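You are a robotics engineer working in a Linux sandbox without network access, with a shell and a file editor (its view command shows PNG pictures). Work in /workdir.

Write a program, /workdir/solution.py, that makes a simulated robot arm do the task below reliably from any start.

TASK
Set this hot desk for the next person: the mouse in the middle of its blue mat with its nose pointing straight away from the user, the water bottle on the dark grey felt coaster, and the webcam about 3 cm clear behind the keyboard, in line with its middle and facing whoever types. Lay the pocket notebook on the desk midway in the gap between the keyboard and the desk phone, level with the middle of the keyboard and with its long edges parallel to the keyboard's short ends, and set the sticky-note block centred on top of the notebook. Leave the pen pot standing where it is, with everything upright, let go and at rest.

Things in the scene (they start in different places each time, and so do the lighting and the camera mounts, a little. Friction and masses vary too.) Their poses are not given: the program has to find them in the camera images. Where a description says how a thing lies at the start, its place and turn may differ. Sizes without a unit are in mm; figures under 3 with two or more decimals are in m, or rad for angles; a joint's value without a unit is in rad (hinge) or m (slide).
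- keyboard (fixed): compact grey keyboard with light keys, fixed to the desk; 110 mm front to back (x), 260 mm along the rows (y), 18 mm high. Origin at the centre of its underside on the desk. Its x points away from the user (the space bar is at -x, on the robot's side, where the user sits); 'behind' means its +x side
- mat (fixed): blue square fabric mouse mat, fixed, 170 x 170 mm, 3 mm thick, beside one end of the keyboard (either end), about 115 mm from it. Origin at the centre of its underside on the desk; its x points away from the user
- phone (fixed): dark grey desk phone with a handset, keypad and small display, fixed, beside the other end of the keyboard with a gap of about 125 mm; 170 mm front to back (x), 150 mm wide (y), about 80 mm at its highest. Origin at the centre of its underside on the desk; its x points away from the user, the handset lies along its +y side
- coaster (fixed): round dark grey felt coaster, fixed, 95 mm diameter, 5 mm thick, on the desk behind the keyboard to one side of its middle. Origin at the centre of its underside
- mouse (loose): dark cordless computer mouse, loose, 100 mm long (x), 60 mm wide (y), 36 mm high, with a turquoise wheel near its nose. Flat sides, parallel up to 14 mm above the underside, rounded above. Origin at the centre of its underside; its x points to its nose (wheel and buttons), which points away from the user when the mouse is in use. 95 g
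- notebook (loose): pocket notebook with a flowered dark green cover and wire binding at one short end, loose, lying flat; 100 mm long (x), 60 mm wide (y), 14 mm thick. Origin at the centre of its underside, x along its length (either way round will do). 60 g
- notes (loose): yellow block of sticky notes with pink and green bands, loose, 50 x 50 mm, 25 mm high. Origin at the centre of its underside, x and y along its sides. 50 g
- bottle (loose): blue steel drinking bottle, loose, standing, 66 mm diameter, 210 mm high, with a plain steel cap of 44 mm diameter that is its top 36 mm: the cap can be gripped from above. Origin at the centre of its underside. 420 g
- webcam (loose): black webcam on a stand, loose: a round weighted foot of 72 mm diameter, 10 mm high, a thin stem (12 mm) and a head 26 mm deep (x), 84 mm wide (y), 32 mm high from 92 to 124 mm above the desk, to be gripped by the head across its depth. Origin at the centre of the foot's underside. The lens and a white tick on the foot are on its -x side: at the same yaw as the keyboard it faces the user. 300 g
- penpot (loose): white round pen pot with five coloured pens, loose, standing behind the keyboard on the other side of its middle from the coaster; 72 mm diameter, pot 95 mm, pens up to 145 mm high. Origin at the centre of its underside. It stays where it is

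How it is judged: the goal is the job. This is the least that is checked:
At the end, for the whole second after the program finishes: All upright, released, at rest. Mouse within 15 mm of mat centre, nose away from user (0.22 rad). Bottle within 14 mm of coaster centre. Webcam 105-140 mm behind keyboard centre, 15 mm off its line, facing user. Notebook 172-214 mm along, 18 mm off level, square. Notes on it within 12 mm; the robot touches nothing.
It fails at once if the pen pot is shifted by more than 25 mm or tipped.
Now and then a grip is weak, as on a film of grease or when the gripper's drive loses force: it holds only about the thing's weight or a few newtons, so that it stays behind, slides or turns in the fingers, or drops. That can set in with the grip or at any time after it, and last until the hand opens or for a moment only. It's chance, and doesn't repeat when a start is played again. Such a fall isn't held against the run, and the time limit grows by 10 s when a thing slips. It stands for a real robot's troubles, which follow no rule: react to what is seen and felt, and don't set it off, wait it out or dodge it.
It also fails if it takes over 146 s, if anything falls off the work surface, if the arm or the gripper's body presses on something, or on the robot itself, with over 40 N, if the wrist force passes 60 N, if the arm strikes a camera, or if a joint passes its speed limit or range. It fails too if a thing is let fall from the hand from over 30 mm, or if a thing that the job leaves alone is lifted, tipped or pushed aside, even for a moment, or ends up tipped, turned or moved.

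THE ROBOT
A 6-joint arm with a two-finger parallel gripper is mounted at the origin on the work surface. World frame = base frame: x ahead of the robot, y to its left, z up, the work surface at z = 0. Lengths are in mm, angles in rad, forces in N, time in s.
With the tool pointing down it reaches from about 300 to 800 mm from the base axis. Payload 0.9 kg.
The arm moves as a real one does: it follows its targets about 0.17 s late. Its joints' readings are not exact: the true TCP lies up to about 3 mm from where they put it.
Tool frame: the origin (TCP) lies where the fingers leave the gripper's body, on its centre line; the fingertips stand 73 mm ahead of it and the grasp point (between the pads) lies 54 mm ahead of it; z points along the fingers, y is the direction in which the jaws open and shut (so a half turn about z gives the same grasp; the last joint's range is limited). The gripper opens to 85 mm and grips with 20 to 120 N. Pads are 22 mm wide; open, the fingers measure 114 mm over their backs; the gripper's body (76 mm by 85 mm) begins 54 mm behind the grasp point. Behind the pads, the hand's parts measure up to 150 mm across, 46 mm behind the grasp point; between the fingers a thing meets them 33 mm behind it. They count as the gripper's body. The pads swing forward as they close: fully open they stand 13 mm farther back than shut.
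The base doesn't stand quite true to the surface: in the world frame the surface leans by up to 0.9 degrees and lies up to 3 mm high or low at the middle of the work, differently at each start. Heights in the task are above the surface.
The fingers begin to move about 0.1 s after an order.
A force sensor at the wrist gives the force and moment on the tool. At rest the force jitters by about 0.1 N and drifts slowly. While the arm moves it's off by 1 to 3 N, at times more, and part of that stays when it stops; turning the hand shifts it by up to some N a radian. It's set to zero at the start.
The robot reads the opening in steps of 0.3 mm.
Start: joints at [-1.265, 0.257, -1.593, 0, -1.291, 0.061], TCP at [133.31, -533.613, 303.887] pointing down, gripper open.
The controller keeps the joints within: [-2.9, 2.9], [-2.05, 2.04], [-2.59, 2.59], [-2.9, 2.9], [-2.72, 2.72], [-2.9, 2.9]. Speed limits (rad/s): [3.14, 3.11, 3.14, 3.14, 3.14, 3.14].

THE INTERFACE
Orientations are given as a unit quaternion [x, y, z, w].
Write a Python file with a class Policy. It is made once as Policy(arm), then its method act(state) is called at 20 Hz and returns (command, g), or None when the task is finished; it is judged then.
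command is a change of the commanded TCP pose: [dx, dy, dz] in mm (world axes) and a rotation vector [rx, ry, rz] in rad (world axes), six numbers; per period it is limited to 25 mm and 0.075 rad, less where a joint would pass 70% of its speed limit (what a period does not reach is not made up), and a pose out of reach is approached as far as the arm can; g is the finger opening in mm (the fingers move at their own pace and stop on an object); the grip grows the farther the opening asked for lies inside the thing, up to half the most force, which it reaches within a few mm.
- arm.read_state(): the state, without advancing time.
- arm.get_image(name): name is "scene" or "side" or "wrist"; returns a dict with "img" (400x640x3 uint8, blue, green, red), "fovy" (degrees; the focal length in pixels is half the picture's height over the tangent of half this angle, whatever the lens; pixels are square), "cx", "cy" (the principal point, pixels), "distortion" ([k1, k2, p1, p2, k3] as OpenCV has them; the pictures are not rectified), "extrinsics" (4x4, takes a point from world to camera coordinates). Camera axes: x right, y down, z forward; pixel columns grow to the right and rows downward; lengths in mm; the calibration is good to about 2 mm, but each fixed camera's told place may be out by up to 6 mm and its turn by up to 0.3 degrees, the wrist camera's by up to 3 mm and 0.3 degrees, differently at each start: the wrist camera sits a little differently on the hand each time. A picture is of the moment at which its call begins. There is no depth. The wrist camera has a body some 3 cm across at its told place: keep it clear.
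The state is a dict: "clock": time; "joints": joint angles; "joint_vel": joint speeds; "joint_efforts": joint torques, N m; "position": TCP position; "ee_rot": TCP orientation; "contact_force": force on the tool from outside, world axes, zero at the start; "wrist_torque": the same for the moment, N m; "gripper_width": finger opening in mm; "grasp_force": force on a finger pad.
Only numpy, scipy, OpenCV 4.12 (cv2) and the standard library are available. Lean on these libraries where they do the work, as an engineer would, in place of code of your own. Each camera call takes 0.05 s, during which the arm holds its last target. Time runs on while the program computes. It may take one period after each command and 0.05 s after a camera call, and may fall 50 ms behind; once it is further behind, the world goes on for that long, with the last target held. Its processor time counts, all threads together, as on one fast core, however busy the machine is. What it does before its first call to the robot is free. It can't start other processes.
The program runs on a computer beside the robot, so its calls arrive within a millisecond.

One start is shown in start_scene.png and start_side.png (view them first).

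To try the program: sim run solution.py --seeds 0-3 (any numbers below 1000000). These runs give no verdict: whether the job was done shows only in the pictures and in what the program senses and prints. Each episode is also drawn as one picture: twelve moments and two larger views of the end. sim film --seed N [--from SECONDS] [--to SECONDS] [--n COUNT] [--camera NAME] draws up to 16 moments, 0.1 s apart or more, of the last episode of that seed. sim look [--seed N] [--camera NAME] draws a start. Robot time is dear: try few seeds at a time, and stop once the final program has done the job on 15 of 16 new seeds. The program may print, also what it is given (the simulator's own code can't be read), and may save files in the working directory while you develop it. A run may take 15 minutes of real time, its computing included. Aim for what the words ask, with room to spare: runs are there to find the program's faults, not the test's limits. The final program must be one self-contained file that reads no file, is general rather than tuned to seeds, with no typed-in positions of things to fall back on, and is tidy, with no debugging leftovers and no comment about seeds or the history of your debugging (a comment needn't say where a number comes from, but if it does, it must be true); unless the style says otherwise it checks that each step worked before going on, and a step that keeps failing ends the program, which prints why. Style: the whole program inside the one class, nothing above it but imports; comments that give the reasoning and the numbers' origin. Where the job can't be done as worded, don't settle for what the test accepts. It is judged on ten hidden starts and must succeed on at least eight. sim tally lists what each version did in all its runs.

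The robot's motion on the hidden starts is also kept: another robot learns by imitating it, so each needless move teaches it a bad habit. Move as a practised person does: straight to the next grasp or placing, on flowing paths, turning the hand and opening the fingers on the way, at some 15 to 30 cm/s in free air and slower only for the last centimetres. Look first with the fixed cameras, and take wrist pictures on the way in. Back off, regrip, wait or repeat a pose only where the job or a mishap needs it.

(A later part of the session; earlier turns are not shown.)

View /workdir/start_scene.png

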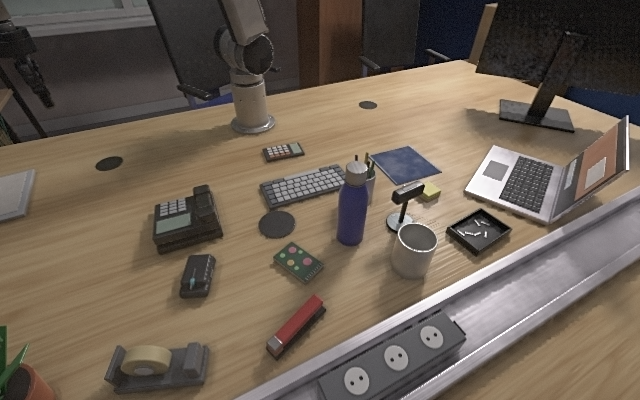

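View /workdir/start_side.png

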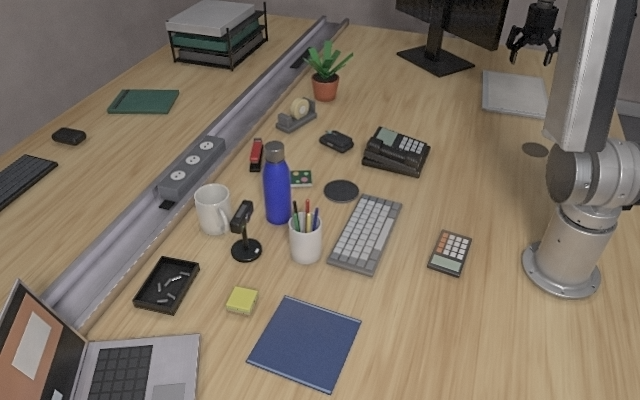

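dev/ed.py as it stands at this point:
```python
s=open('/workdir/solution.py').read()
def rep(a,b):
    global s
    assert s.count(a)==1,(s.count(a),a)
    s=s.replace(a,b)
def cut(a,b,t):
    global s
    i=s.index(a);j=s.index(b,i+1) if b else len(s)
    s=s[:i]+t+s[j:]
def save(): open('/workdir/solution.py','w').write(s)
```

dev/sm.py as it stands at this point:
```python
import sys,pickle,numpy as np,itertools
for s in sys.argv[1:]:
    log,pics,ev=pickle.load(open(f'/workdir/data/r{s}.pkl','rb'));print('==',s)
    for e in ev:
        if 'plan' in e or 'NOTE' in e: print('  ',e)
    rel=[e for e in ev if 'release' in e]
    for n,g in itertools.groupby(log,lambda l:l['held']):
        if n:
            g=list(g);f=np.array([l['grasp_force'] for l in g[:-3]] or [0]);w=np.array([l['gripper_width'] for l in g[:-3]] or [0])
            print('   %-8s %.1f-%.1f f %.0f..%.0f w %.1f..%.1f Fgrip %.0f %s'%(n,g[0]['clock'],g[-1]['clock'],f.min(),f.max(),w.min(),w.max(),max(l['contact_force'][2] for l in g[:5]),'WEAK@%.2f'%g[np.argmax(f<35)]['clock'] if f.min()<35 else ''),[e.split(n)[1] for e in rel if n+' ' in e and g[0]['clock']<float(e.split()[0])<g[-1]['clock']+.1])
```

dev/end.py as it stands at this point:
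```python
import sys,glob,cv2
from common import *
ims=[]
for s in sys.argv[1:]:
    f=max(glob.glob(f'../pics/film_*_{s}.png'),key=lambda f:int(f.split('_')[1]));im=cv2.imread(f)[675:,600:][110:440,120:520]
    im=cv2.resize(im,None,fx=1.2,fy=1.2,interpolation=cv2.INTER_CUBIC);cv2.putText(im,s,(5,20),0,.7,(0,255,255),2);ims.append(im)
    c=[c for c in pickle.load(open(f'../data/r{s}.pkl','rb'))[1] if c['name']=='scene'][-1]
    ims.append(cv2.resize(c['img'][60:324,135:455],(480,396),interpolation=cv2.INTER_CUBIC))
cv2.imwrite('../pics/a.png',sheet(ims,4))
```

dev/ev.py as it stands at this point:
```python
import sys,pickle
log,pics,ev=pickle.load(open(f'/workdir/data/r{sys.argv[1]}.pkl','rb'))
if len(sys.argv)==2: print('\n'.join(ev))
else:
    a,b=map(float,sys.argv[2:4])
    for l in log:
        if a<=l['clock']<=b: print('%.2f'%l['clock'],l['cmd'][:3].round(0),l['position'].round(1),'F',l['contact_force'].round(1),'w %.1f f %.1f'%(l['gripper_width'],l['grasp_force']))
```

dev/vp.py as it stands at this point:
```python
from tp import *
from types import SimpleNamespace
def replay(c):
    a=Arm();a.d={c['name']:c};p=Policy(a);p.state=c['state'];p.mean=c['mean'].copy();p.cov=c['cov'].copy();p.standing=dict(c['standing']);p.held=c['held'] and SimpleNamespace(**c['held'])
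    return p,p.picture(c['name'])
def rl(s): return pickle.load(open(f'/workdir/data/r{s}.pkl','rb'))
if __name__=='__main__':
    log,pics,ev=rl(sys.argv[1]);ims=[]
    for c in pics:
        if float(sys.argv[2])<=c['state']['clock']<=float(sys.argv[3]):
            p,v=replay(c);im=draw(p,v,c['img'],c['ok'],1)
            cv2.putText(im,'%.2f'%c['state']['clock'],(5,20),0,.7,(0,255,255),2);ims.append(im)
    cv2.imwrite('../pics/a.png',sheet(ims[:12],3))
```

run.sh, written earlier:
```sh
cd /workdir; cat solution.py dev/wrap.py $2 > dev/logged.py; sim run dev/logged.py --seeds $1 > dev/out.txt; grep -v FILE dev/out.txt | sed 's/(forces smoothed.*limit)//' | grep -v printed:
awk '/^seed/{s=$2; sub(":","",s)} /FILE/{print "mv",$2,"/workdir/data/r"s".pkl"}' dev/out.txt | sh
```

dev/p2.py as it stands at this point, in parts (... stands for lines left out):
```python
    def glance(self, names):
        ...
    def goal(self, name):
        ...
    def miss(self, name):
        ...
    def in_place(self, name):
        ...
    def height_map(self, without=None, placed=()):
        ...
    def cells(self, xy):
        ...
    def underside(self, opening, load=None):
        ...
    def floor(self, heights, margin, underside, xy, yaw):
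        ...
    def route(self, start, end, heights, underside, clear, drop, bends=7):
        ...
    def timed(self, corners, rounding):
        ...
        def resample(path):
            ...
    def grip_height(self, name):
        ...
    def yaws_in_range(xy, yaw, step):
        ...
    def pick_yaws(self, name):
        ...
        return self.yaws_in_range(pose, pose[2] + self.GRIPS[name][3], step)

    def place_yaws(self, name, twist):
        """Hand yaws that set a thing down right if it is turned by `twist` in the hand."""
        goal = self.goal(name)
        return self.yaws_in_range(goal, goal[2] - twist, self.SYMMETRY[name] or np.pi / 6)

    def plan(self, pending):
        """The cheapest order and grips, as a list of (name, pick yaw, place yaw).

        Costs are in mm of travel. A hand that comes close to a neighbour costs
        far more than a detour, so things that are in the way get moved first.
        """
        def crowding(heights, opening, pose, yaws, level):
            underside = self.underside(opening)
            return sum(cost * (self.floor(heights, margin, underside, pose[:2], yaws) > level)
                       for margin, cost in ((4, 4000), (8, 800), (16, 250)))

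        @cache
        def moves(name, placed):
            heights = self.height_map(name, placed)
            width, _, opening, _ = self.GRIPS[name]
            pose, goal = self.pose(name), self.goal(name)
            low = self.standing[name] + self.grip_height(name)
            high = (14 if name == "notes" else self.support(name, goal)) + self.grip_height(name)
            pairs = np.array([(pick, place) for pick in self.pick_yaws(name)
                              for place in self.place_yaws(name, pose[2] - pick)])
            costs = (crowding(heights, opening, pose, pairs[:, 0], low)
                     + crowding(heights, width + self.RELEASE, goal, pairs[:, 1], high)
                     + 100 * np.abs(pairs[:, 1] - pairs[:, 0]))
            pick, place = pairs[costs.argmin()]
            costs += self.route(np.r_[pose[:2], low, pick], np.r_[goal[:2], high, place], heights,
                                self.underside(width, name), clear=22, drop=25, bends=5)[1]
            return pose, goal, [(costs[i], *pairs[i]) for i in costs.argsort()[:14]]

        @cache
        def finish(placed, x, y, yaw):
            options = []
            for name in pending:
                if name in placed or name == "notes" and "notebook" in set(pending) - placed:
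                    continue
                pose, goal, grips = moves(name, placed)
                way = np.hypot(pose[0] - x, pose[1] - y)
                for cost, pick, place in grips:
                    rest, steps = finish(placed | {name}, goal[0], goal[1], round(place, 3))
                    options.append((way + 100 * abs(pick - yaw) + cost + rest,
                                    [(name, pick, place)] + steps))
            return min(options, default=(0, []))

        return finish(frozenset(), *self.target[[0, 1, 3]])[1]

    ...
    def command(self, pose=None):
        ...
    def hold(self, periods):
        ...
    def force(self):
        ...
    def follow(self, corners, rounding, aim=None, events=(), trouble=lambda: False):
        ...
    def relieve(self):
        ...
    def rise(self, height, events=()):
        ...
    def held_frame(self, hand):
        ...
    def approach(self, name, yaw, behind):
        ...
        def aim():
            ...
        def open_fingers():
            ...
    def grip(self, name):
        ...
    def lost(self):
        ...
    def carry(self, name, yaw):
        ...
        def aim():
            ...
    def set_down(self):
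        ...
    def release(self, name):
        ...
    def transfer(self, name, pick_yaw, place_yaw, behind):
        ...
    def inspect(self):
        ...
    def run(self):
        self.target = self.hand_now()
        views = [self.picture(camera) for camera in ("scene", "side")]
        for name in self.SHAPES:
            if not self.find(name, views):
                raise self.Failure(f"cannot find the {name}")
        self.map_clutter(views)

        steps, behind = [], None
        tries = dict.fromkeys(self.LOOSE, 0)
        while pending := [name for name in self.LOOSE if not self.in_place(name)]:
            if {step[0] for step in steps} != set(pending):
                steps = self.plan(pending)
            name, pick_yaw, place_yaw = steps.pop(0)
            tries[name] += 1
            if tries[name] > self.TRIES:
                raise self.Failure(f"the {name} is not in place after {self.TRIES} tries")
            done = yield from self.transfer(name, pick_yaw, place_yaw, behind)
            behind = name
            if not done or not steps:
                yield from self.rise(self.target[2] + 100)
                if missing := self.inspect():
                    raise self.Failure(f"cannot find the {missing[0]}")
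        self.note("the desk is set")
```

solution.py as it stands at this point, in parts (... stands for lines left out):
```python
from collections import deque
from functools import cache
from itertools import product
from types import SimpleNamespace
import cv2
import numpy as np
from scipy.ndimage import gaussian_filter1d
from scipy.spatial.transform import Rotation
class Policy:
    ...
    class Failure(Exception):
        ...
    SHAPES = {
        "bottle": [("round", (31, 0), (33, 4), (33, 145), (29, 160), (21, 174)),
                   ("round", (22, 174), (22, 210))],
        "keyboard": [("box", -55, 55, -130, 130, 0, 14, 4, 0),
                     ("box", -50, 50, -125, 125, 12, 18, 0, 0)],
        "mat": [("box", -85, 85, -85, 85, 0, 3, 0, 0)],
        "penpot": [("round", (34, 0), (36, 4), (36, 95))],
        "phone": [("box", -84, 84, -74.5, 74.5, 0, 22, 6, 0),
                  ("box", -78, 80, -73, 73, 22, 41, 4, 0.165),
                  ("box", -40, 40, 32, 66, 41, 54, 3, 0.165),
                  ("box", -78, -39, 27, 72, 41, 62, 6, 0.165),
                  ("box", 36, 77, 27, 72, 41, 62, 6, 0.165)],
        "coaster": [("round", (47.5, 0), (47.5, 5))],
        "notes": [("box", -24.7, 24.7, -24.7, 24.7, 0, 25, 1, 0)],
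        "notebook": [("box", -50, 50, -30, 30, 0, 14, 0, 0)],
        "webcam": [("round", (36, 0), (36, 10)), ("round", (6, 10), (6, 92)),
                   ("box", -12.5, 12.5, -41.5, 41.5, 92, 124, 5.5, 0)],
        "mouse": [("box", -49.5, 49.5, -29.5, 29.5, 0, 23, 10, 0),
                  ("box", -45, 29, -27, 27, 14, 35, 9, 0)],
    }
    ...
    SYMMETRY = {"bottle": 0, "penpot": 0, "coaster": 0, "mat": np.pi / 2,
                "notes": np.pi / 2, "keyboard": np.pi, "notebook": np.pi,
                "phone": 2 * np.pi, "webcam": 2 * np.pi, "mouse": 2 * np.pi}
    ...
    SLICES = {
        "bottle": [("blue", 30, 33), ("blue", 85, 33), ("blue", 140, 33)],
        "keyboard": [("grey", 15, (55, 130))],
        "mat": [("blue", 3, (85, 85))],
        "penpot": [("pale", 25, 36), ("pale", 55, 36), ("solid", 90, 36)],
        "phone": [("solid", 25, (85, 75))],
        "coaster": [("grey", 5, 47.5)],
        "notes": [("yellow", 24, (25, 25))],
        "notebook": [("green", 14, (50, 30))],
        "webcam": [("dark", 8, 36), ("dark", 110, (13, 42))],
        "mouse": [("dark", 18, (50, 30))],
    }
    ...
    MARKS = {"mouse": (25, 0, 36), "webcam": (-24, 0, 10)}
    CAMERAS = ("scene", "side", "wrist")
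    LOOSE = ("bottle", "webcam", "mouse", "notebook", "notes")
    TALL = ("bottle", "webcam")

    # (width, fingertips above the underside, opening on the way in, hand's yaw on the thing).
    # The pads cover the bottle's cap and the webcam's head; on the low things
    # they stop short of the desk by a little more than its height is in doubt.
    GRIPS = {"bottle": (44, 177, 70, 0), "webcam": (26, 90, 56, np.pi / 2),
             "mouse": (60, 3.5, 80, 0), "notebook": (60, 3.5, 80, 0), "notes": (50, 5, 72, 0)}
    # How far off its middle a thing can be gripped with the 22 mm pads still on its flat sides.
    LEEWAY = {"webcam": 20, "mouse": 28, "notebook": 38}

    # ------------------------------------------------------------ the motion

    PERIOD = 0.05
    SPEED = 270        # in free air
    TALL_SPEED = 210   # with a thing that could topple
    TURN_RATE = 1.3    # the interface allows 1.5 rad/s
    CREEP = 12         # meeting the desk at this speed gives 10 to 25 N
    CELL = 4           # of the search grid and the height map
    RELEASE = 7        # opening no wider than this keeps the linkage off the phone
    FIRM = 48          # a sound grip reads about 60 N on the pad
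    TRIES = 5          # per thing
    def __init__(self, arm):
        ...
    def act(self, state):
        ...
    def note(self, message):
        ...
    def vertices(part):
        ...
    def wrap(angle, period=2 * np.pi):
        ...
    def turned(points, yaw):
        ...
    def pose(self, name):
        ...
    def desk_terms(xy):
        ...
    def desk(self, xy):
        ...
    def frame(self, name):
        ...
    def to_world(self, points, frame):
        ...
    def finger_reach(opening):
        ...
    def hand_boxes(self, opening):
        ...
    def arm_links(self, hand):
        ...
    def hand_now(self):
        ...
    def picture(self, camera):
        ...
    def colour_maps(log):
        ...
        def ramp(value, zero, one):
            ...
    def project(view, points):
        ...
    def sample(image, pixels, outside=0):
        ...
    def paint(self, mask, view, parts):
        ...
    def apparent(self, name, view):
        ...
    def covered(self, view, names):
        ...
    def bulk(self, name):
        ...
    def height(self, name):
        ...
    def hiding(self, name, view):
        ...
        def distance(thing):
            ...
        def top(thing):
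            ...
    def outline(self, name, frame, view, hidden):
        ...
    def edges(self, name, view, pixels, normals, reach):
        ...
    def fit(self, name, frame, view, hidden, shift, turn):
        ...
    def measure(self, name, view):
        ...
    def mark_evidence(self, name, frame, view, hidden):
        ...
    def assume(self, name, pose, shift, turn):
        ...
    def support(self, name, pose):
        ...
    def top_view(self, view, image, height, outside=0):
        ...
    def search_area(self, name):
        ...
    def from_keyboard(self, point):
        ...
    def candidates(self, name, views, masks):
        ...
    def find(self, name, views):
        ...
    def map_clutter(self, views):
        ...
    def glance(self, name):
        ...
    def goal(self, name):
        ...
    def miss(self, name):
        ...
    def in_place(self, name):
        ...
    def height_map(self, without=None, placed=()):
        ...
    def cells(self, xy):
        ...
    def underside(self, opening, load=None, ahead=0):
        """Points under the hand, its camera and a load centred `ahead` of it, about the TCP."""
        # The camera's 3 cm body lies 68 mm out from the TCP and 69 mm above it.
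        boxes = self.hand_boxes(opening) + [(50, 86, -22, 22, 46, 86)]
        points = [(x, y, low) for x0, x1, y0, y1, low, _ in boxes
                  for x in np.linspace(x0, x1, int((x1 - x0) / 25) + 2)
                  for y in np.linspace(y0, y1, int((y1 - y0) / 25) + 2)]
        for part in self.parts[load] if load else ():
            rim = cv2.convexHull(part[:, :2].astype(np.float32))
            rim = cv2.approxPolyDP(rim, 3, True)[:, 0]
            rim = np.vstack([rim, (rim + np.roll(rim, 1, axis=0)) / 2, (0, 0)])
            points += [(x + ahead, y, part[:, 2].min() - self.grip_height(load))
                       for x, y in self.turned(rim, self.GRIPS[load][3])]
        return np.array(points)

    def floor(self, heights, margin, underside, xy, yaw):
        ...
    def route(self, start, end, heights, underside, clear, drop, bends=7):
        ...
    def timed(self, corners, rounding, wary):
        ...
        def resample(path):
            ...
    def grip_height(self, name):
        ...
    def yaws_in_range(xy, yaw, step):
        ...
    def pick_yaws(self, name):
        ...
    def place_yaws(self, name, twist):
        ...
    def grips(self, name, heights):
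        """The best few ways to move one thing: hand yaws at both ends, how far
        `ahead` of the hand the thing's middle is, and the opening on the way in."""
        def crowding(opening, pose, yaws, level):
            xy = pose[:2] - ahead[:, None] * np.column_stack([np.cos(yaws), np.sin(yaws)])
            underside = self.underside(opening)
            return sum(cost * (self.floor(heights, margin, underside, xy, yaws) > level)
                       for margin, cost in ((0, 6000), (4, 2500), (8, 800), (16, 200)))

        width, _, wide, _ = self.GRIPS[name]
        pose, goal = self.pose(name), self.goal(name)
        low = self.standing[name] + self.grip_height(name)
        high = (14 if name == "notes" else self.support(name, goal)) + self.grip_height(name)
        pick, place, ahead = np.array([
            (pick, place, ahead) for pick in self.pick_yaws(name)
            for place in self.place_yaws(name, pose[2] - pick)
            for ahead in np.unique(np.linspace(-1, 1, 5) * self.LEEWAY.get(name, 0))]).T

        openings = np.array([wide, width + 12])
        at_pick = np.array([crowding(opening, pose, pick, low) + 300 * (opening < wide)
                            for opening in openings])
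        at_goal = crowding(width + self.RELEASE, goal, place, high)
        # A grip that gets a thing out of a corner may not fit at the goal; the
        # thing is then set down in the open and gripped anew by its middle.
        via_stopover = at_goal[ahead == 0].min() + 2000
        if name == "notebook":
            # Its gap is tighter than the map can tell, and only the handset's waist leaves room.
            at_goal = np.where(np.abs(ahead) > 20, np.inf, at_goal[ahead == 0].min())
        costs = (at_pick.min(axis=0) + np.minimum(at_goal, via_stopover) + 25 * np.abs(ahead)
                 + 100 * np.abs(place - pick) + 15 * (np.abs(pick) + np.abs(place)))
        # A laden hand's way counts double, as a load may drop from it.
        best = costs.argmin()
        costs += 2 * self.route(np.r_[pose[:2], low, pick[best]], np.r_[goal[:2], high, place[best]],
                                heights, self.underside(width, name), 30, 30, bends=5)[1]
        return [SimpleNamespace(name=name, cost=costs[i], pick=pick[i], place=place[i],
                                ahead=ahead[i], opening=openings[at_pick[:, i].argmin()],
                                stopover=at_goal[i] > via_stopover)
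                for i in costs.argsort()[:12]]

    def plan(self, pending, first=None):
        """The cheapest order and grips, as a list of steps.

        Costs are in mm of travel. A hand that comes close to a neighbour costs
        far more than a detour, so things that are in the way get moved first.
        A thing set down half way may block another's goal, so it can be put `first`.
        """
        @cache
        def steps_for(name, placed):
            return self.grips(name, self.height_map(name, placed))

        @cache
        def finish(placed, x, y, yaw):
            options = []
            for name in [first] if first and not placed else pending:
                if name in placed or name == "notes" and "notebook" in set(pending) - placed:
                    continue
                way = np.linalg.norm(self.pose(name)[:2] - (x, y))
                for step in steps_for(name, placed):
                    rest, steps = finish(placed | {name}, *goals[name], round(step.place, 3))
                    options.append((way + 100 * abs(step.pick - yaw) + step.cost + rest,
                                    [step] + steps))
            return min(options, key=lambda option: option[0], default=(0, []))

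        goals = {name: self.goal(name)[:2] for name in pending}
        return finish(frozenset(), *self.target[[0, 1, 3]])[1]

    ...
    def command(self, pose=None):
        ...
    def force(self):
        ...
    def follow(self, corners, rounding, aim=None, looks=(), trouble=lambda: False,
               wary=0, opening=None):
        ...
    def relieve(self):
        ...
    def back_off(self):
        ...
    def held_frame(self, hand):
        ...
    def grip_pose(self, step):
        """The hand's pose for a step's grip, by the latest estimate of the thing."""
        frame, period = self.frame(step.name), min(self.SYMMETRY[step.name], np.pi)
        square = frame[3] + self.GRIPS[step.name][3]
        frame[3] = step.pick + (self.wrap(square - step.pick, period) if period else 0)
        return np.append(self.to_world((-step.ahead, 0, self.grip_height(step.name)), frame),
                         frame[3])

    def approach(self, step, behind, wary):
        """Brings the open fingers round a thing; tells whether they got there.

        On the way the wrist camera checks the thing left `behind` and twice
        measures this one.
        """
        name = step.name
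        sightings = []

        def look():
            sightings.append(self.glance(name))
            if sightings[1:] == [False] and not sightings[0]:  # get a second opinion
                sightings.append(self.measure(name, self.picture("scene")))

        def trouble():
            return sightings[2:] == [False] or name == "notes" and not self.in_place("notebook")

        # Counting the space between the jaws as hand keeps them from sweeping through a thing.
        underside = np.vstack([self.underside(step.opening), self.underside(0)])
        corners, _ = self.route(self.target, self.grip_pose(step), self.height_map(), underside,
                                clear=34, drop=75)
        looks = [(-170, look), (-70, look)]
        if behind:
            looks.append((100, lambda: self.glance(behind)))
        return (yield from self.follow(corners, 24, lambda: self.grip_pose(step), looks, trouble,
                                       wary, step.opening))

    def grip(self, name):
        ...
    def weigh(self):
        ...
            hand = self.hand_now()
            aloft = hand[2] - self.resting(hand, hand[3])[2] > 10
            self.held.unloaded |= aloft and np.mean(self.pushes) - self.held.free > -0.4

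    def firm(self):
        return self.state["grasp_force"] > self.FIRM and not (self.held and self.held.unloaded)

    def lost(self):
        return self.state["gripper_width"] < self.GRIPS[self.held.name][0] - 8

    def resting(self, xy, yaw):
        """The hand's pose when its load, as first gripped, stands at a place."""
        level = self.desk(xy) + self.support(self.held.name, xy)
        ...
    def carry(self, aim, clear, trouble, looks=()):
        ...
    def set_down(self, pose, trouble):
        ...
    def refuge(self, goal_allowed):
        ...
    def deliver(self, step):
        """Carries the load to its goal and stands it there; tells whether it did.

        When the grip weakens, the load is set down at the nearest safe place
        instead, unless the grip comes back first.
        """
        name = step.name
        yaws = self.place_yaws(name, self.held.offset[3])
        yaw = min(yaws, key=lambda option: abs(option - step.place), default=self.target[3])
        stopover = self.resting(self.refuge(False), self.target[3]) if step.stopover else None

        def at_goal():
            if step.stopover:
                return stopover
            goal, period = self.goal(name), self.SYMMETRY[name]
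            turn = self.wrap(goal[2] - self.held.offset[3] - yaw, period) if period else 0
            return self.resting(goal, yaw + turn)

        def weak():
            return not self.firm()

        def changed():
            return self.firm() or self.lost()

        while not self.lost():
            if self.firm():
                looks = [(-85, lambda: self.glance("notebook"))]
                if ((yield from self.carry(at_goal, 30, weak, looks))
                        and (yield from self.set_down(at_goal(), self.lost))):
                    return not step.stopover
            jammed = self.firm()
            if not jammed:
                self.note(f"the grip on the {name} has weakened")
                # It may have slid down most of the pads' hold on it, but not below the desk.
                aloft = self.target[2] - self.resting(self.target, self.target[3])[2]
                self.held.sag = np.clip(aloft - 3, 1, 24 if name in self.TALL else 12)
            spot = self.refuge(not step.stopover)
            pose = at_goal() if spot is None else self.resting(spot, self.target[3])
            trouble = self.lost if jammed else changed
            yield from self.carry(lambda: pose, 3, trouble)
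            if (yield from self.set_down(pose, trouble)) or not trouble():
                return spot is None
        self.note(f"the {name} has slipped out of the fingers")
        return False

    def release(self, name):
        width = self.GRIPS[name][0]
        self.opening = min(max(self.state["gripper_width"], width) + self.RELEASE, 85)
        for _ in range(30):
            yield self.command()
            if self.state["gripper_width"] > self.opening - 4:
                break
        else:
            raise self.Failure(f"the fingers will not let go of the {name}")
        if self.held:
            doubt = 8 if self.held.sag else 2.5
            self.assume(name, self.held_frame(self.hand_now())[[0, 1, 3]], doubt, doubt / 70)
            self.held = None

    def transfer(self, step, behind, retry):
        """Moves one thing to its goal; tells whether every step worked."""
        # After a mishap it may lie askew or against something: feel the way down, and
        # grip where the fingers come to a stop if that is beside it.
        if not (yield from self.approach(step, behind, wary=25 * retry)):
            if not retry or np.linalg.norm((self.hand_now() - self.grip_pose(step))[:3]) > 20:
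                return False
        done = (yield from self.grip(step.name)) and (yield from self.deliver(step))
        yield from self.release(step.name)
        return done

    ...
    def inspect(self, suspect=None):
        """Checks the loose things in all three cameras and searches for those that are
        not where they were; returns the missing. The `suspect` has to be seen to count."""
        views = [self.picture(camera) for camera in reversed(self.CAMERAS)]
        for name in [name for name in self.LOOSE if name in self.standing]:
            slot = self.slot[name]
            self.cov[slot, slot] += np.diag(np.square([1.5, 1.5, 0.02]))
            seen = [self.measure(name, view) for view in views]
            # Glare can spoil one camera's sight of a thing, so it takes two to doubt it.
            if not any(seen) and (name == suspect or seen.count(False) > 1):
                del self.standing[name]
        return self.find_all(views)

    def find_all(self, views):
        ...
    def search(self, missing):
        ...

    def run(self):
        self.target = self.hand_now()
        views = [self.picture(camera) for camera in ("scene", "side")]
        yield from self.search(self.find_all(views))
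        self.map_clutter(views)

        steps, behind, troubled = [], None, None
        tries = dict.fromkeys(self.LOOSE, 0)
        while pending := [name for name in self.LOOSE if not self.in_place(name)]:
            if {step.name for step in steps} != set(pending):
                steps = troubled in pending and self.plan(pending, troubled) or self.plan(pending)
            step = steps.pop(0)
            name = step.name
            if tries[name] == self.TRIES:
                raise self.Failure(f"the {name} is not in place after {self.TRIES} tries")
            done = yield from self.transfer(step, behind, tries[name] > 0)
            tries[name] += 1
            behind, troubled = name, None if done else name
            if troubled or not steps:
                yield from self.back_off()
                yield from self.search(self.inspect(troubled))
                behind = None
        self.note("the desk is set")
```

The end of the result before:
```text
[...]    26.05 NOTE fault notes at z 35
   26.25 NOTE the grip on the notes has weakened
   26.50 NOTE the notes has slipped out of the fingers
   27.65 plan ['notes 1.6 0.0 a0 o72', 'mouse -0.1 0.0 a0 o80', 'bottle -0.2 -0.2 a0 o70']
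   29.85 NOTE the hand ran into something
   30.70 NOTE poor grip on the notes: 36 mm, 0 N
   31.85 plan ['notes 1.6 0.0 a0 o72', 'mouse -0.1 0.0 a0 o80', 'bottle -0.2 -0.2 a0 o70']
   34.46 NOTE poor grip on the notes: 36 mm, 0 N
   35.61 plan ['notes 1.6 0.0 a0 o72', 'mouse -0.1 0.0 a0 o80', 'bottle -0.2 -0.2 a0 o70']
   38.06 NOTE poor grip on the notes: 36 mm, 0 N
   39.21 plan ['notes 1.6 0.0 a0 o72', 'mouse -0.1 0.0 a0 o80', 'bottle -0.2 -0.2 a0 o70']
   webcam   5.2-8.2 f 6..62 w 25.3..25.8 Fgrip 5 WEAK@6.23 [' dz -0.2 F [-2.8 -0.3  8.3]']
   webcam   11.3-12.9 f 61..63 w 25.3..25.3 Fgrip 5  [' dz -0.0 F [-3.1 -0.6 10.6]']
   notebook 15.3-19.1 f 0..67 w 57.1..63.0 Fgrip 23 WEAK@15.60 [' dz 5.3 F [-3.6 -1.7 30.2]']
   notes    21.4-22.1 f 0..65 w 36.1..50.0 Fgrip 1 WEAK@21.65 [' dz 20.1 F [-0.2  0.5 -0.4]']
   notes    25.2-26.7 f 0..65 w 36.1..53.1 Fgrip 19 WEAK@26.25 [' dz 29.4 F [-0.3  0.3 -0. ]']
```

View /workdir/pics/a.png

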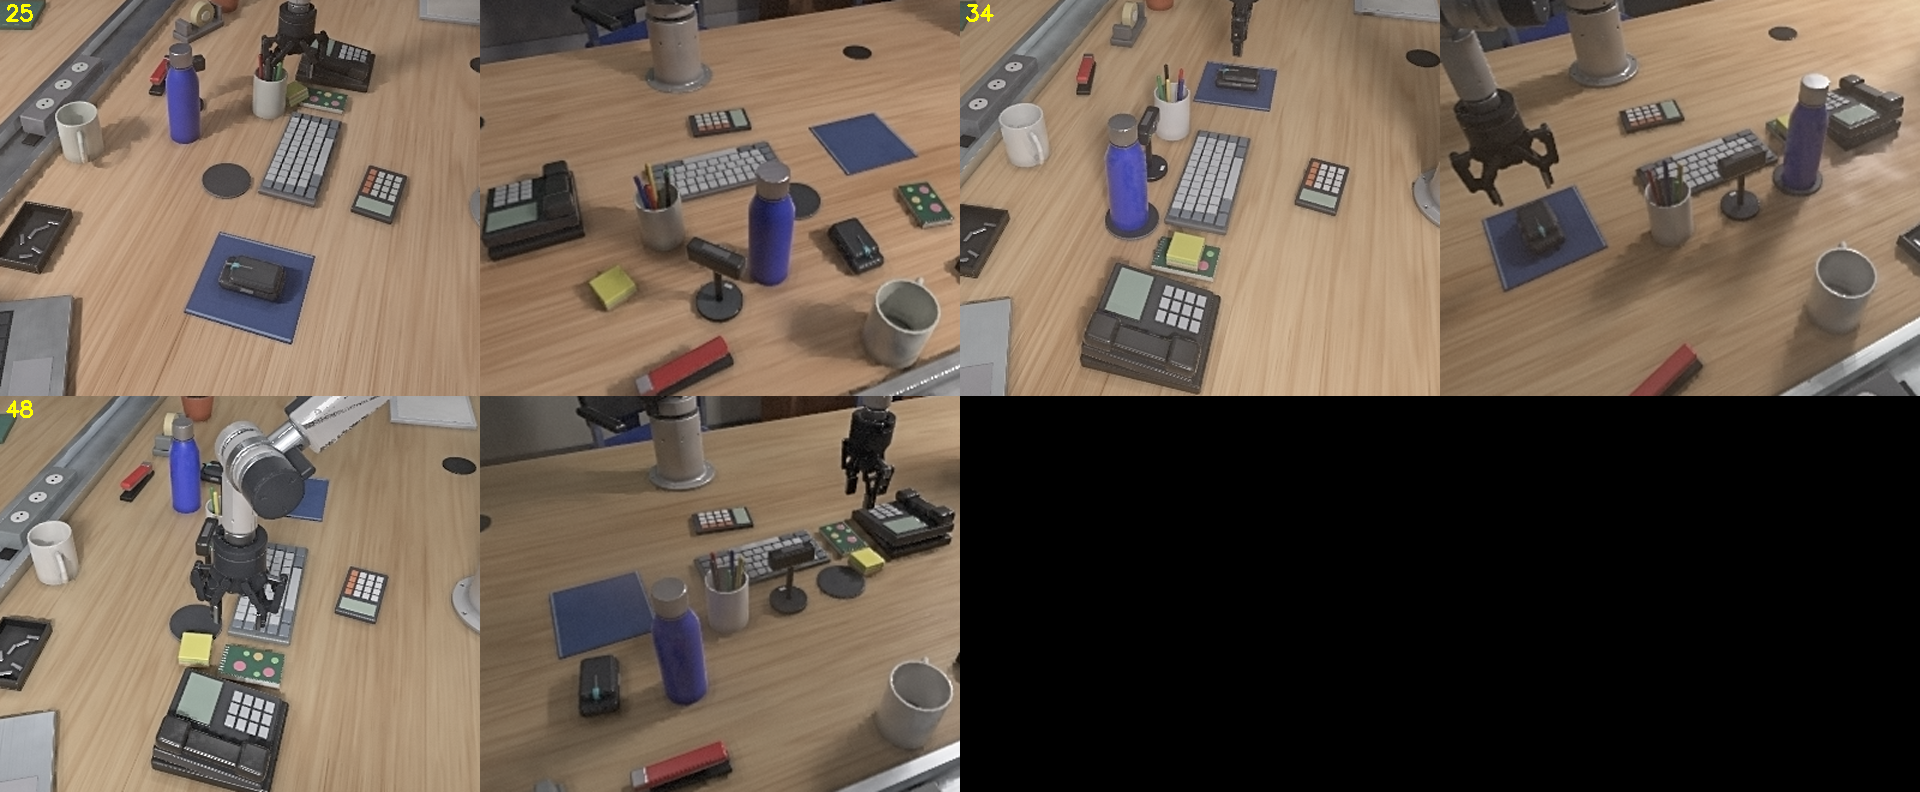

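```bash
cd /workdir/dev; python3 - <<'E'
from ed import *
rep('TRIES = 5','TRIES = 6')
rep('"notebook": 38}','"notebook": 38, "notes": 18}')
rep("with the 22 mm pads still on its flat sides","with most of the 22 mm pads on it")
rep('def plan(self, pending, first=None):','def plan(self, pending):')
cut('        A thing set down half way','        """','')
rep('[first] if first and not placed else pending','pending')
rep('troubled in pending and self.plan(pending, troubled) or self.plan(pending)','self.plan(pending)')
rep('def crowding(opening, pose, yaws, level):','def crowding(opening, pose, yaws, level):')
rep('''        # A laden hand's way''','''        # A thing that was set down half way may be lying on this one's goal.
        taken = self.floor(heights, 4, self.load_underside(name), goal[:2], place) > high + 1
        costs += 20000 * taken
        # A laden hand's way''')
cut('        for part in self.parts[load] if load','    def floor','''        if load:
            points += list(self.load_underside(load) + (ahead, 0, 0))
        return np.array(points)

    def load_underside(self, name):
        points = []
        for part in self.parts[name]:
            rim = cv2.approxPolyDP(cv2.convexHull(part[:, :2].astype(np.float32)), 3, True)[:, 0]
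            rim = np.vstack([rim, (rim + np.roll(rim, 1, axis=0)) / 2, (0, 0)])
            points += [(x, y, part[:, 2].min() - self.grip_height(name))
                       for x, y in self.turned(rim, self.GRIPS[name][3])]
        return np.array(points)

''')
rep('def approach(self, step, behind, wary):','def approach(self, step, behind, retry):')
cut('        # Counting the space','        looks = [(-170','''        heights, end = self.height_map(), self.grip_pose(step)
        underside = self.underside(step.opening)
        # Counting the space between the jaws as hand keeps them from sweeping through a thing.
        corners, _ = self.route(self.target, end, heights,
                                np.vstack([underside, self.underside(0)]), clear=34, drop=75)
        # Feel the way down past a neighbour that may be touched, and on to a thing
        # that may lie askew after a mishap.
        snag = (self.floor(self.height_map(name), 4, underside, end[:2], end[3])
                + self.desk(end) - end[2])
        wary = snag + 20 if snag > 0 else 25 * retry
''')
rep('self.approach(step, behind, wary=25 * retry)','self.approach(step, behind, retry)')
cut('        # After a mishap it may lie','        if not (yield','')
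rep('''            if not retry or np''','''            # Fingers stopped just short, by what a dropped thing lies against, may still grip it.
            if not retry or np''')
rep('''    def lost(self):''','''    def slack(self):
        return self.state["grasp_force"] < 0.5 or self.lost()

    def lost(self):''')
cut('        def changed():','    def release','''        def changed():
            return self.firm() or self.slack()

        # High enough that the fingers pass over the load, should it drop.
        clear = max(30, self.height(name) - self.GRIPS[name][1] + 5)
        for _ in range(30):
            if self.lost():
                self.note(f"the {name} slipped out of the fingers")
                return False
            if self.firm():
                looks = [(-85, lambda: self.glance("notebook"))]
                if ((yield from self.carry(at_goal, clear, weak, looks))
                        and (yield from self.set_down(at_goal(), self.lost))):
                    return not (step.stopover or self.held.sag)
            jammed = self.firm()
            if not jammed and not self.held.sag:
                self.note(f"the grip on the {name} has weakened")
                # It may have slid down most of the pads' hold on it, but not below the desk.
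                aloft = self.target[2] - self.resting(self.target, self.target[3])[2]
                self.held.sag = np.clip(aloft - 3, 1, 24 if name in self.TALL else 12)
            if self.slack():  # it may be lying under the fingers: stop until they tell
                yield self.command()
                continue
            spot = self.refuge(not step.stopover)
            pose = at_goal() if spot is None else self.resting(spot, self.target[3])
            trouble = self.slack if jammed else changed
            yield from self.carry(lambda: pose, 3, trouble)
            if (yield from self.set_down(pose, trouble)) or not trouble():
                return False
        raise self.Failure(f"the grip on the {name} keeps coming and going")

''')
rep('''stands it there; tells whether it did.

        When''','''stands it there; tells whether all went well.

        When''')
rep('''returns the missing. The `suspect` has to be seen to count."""
''','''returns the missing. The `suspect` is searched for afresh."""
        self.standing.pop(suspect, None)
''')
rep('(name == suspect or seen.count(False) > 1)','seen.count(False) > 1')
rep('''            doubt = 8 if self.held.sag else 2.5
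''','');rep('doubt, doubt / 70)','2.5, 0.035)')
rep('steps, behind, troubled = [], None, None','steps, behind = [], None')
rep('''            behind, troubled = name, None if done else name
            if troubled or not steps:''','''            behind = name
            if not done or not steps:''')
rep('self.inspect(troubled)','self.inspect(None if done else name)')
save()
E
for s in 25 34 48; do sh run.sh $s dev/fault.py | grep -v -e weakened -e drawn -e '^1 run'; done;  python3 sm.py 25 34 48 | grep -v -e NOTE -e plan; python3 end.py 25 34 48
```

View /workdir/pics/a.png

```text
seed 25: ran (56.83 s, 3.53 s of it while the program computed)
  peaks : {'wrist_N': 56.32, 'joint_speed': 0.46}
    7.0 s: the mouse slipped out of the fingers
    12.4 s: the hand ran into something
    20.5 s: the notebook slipped out of the fingers
    25.2 s: the notebook slipped out of the fingers
    35.2 s: the notes slipped out of the fingers
    38.9 s: the hand ran into something
    43.8 s: the hand ran into something
    46.4 s: the hand ran into something
    51.3 s: the hand ran into something
    54.2 s: the hand ran into something
    Stopped at 55.2 s: the notes is not in place after 6 tries
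    miss {'bottle': (168.21, 0.0), 'webcam': (183.63, 0.83), 'mouse': (1.79, 0.0), 'notebook': (3.17, 0.02), 'notes': (72.08, 0.55)}
seed 34: ran (54.37 s, 2.37 s of it while the program computed)
  peaks : {'wrist_N': 22.86, 'joint_speed': 0.34}
    6.6 s: the notebook slipped out of the fingers
    16.4 s: the notes slipped out of the fingers
    46.9 s: the mouse slipped out of the fingers
    52.9 s: the desk is set
    miss {'bottle': (2.28, 0.0), 'webcam': (0.7, 0.01), 'mouse': (0.62, 0.0), 'notebook': (1.21, 0.03), 'notes': (2.39, 0.01)}
seed 48: ran (45.26 s, 2.86 s of it while the program computed)
  peaks : {'wrist_N': 33.89, 'joint_speed': 0.44}
    17.1 s: the notebook slipped out of the fingers
    26.2 s: the notes slipped out of the fingers
    30.3 s: the notes slipped out of the fingers
    33.5 s: the hand ran into something
    36.6 s: the hand ran into something
    39.6 s: the hand ran into something
    42.7 s: the hand ran into something
    Stopped at 43.6 s: the notes is not in place after 6 tries
    miss {'bottle': (369.42, 0.0), 'webcam': (3.38, 0.04), 'mouse': (176.65, 0.17), 'notebook': (0.62, 0.01), 'notes': (71.5, 0.0)}
== 25
   mouse    5.8-7.2 f 0..70 w 46.0..63.0 Fgrip 19 WEAK@6.76 [' dz 42.5 F [-0.4  0.4  0.3]']
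   mouse    10.8-12.9 f 3..86 w 52.3..59.9 Fgrip 16 WEAK@11.07 [' dz 23.2 F [-8.6 -8.5 56.8]']
   mouse    16.5-17.9 f 65..68 w 58.8..58.8 Fgrip 26  [' dz 0.1 F [-2.7 -2.  20.4]']
   notebook 20.1-20.7 f 0..63 w 46.0..59.9 Fgrip 5 WEAK@20.32 [' dz 20.6 F [ 0.1 -0.4  0.9]']
   notebook 24.0-25.4 f 0..65 w 46.0..63.0 Fgrip 22 WEAK@24.97 [' dz 41.4 F [ 0.4 -0.6 -0.2]']
   notebook 28.8-31.6 f 61..67 w 58.2..58.8 Fgrip 39  [' dz 2.1 F [-4.9  3.3 16.5]']
   notes    33.9-35.4 f 0..66 w 36.1..53.1 Fgrip 17 WEAK@34.91 [' dz 104.1 F [-0.2  0.3 -0.2]']
== 34
   notebook 5.3-6.8 f 0..64 w 46.0..63.0 Fgrip 15 WEAK@6.31 [' dz 54.5 F [ 0.   0.6 -0.2]']
   notebook 10.4-12.8 f 62..64 w 58.5..58.8 Fgrip 8  [' dz -0.1 F [ 1.9 -1.5  5. ]']
   notes    15.1-16.6 f 0..65 w 36.1..53.1 Fgrip 7 WEAK@16.16 [' dz 48.4 F [-0.5  0.2 -0.3]']
   notes    20.1-22.2 f 62..64 w 49.1..49.1 Fgrip 20  [' dz -4.4 F [-2.2 -1.8 17.1]']
   webcam   24.4-30.3 f 5..62 w 25.3..25.8 Fgrip 5 WEAK@25.41 [' dz 1.4 F [-2.2 -0.   8.5]']
   bottle   34.1-41.6 f 2..66 w 42.3..44.0 Fgrip 13 WEAK@35.06 [' dz 3.5 F [-0.  -1.5  4.1]']
   mouse    45.6-47.1 f 0..70 w 46.0..63.0 Fgrip 19 WEAK@46.63 [' dz 39.6 F [-0.4 -0.5 -0.1]']
   mouse    50.3-51.9 f 64..67 w 58.8..58.8 Fgrip 23  [' dz 0.5 F [-2.3  2.  18.5]']
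== 48
   webcam   5.2-8.3 f 6..62 w 25.3..25.8 Fgrip 5 WEAK@6.23 [' dz -0.1 F [-3.1 -0.6  8.7]']
   webcam   11.8-13.4 f 32..62 w 25.3..25.6 Fgrip 4 WEAK@13.17 [' dz 0.2 F [-1.4 -0.5  3.4]']
   notebook 15.8-17.3 f 0..64 w 46.0..63.0 Fgrip 23 WEAK@16.82 [' dz 42.6 F [-0.4  0.5  0.2]']
   notebook 20.7-22.7 f 61..66 w 57.9..58.2 Fgrip 27  [' dz 0.5 F [-3.3 -1.6 21.8]']
   notes    24.9-26.4 f 0..65 w 36.1..53.1 Fgrip 2 WEAK@25.96 [' dz 33.3 F [-0.3  0.8  0.1]']
   notes    29.7-30.5 f 1..62 w 40.6..50.0 Fgrip 8 WEAK@29.96 [' dz 31.5 F [ 4.6 -1.4 10.6]']
```

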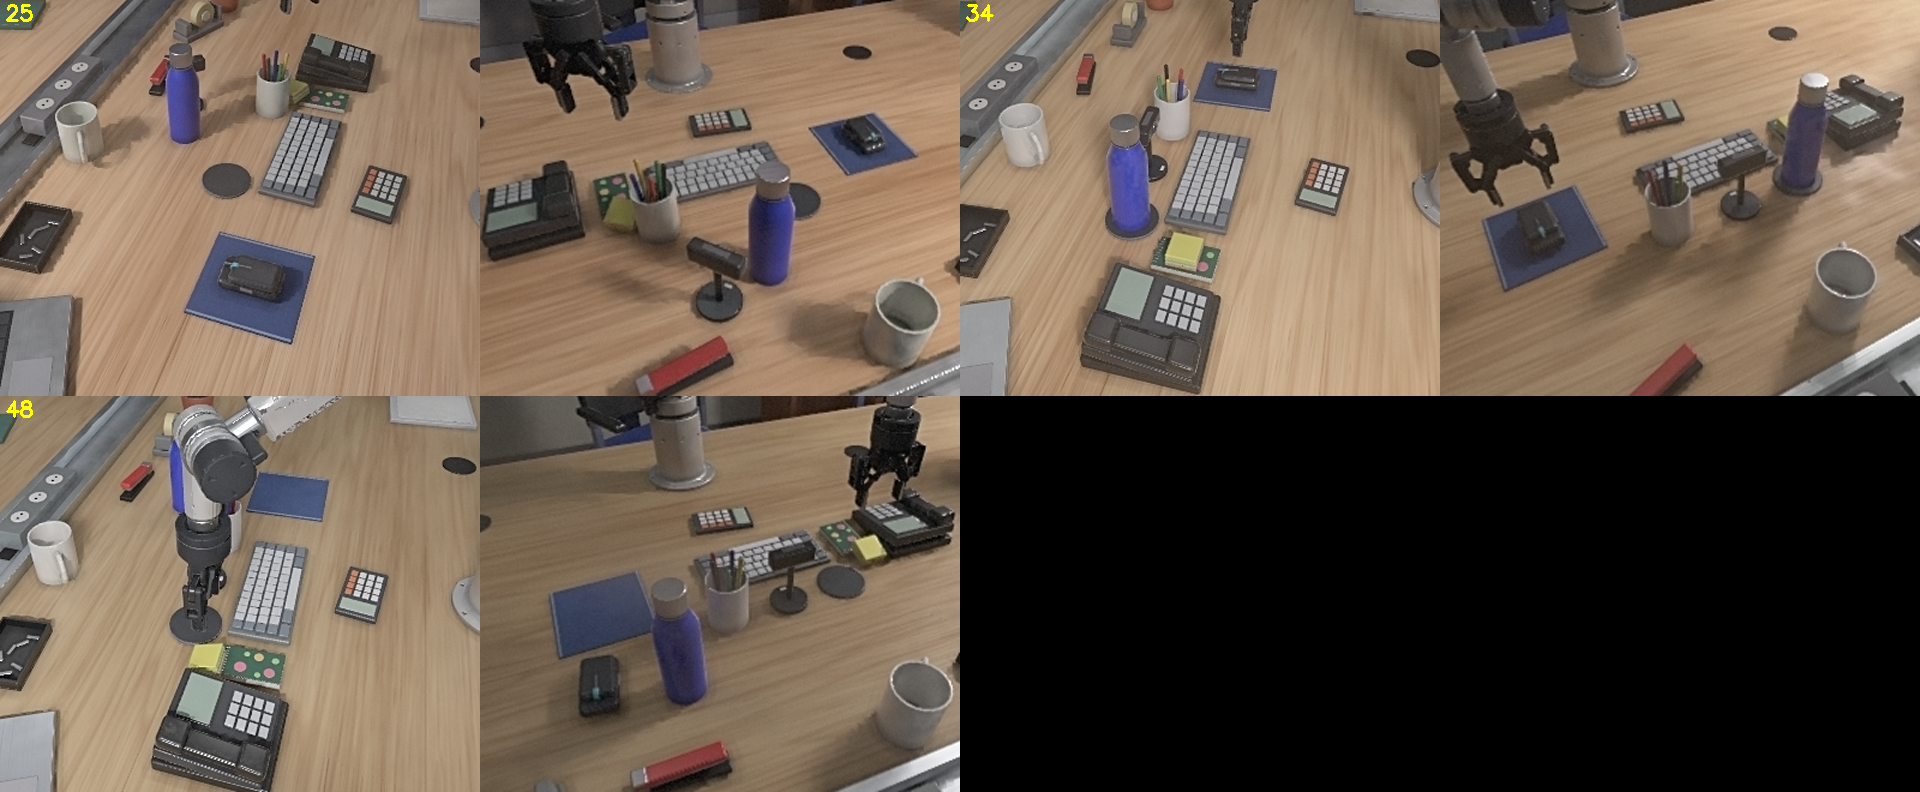

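```bash
cd /workdir/dev; python3 ev.py 48 | awk '$1>30' | grep -v -e None -e keyb -e phone -e coaster -e penpot -e mat -e bottle -e 'meas mouse' -e 'meas web'| head -40; python3 ev.py 48 33.2 33.6; python3 ev.py 25 | grep plan | tail -4|cut -c1-60;python3 ev.py 48 | grep plan | tail -4|cut -c1-60; python3 ev.py 25 38.8 39; python3 vp.py 48 31 35
```

View /workdir/pics/a.png

```text
30.26 NOTE the notes slipped out of the fingers
30.26 release notes dz 31.5 F [ 4.6 -1.4 10.6]
31.41   meas notebook wrist True [ 0.56 -0.11 -0.02 -0.  ]
31.41   meas notebook side True [-0.31  0.01 -0.03  0.  ]
31.41   meas notebook scene True [-0.02  0.07  0.04 -0.  ]
31.41   meas notes wrist True [-0.27  3.15  0.02 -0.12]
31.41   meas notes side True [-0.12 -0.17  0.03  0.  ]
31.41   meas notes scene True [-0.3   0.32  0.06 -0.  ]
32.15   meas notes wrist True [-1.21  0.12  0.13 -0.01]
33.55 NOTE the hand ran into something
34.50   meas notebook wrist True [ 0.36 -0.02 -0.02 -0.  ]
34.50   meas notebook side True [-0.38  0.04 -0.05  0.  ]
34.50   meas notebook scene True [-0.05  0.09  0.04 -0.  ]
34.50   meas notes wrist True [-3.69  0.08  0.09 -0.02]
34.50   meas notes side True [ 0.05 -0.43  0.06  0.  ]
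34.50   meas notes scene True [-0.13  0.19  0.04 -0.  ]
35.16   meas notes wrist True [ 0.05 -0.28  0.06  0.01]
36.56 NOTE the hand ran into something
37.51   meas notebook wrist True [ 0.56 -0.1  -0.01 -0.  ]
37.51   meas notebook side True [-0.38  0.04 -0.04  0.  ]
37.51   meas notebook scene True [ 0.    0.05  0.02 -0.  ]
37.51   meas notes wrist True [-3.57  0.25  0.09 -0.03]
37.51   meas notes side True [ 0.02 -0.39  0.05  0.01]
37.51   meas notes scene True [-0.12  0.11  0.02 -0.  ]
38.21   meas notes wrist True [-0.04 -0.33  0.06  0.01]
39.61 NOTE the hand ran into something
40.56   meas notebook wrist True [ 0.38 -0.11 -0.01 -0.  ]
40.56   meas notebook side True [-0.35  0.06 -0.04  0.  ]
40.56   meas notebook scene True [-0.02  0.06  0.02 -0.  ]
40.56   meas notes wrist True [-3.44  0.18  0.08 -0.03]
40.56   meas notes side True [ 0.01 -0.37  0.04  0.  ]
40.56   meas notes scene True [-0.06  0.13  0.02 -0.  ]
41.27   meas notes wrist True [-0.14 -0.26  0.06  0.01]
42.67 NOTE the hand ran into something
43.62   meas notebook wrist True [ 0.39 -0.06 -0.01  0.  ]
43.62   meas notebook side True [-0.37  0.07 -0.04 -0.  ]
43.62   meas notebook scene True [ 0.01  0.06  0.01 -0.  ]
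43.62   meas notes wrist True [-3.4   0.16  0.08 -0.03]
43.62   meas notes side True [ 0.03 -0.41  0.04  0.  ]
43.62   meas notes scene True [-0.15  0.24  0.04 -0.  ]
33.20 [478. 267. 106.] [478.9 267.6 113.4] F [ 0.   0.1 -0.2] w 72.1 f 0.0
33.25 [478. 267. 104.] [478.7 267.5 111.7] F [ 0.1  0.4 -0.3] w 72.1 f 0.0
33.30 [478. 267. 103.] [478.5 267.4 110. ] F [-0.2 -0.1 -0.1] w 72.1 f 0.0
33.35 [478. 267. 101.] [478.4 267.3 108.4] F [-0.3  0.1 -0.2] w 72.1 f 0.0
33.40 [478. 267. 100.] [478.4 267.2 106.9] F [-0.1  0.1 -0.2] w 72.1 f 0.0
33.45 [478. 267.  98.] [478.3 267.2 105.3] F [0.1 0.4 0.1] w 72.1 f 0.0
33.50 [478. 267.  97.] [478.3 267.2 103.9] F [-1.1 -0.1  7.5] w 72.1 f 3.9
33.55 [479. 267. 103.] [478.5 267.3 103.3] F [-5.3 -2.5 24.9] w 72.1 f 12.7
33.60 [479. 267. 105.] [478.6 267.4 103. ] F [-7.9 -4.1 33.3] w 72.1 f 17.0
44.76 plan ['notes -1.1 -1.6 a0 o72', 'bottle -1.8 -1.8 a0 o
47.31 plan ['notes -1.2 -1.6 a0 o72', 'bottle -1.8 -1.8 a0 o
52.26 plan ['notes -0.6 -1.6 a0 o72', 'bottle -1.8 -1.8 a0 o
55.17 plan ['notes -0.5 -1.6 a0 o72', 'bottle -1.8 -1.8 a0 o
34.50 plan ['notes 0.0 0.0 a0 o72', 'mouse -0.1 0.0 a0 o80',
37.51 plan ['notes 0.0 0.0 a0 o72', 'mouse -0.1 0.0 a0 o80',
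40.56 plan ['notes 0.0 0.0 a0 o72', 'mouse -0.1 0.0 a0 o80',
43.62 plan ['notes 0.0 0.0 a0 o72', 'mouse -0.1 0.0 a0 o80',
38.81 [ 463. -178.  202.] [ 463.2 -178.   208.8] F [-0.1 -0.1  0.2] w 72.1 f 0.0
38.86 [ 463. -178.  200.] [ 463.3 -178.   207.4] F [-1.4  0.4  6.7] w 72.1 f 3.4
38.91 [ 464. -178.  207.] [ 463.5 -178.1  206.8] F [-5.4  1.7 19.3] w 72.1 f 9.6
38.96 [ 464. -178.  209.] [ 464.  -178.2  206.6] F [-6.   1.1 24.1] w 72.1 f 12.0
```

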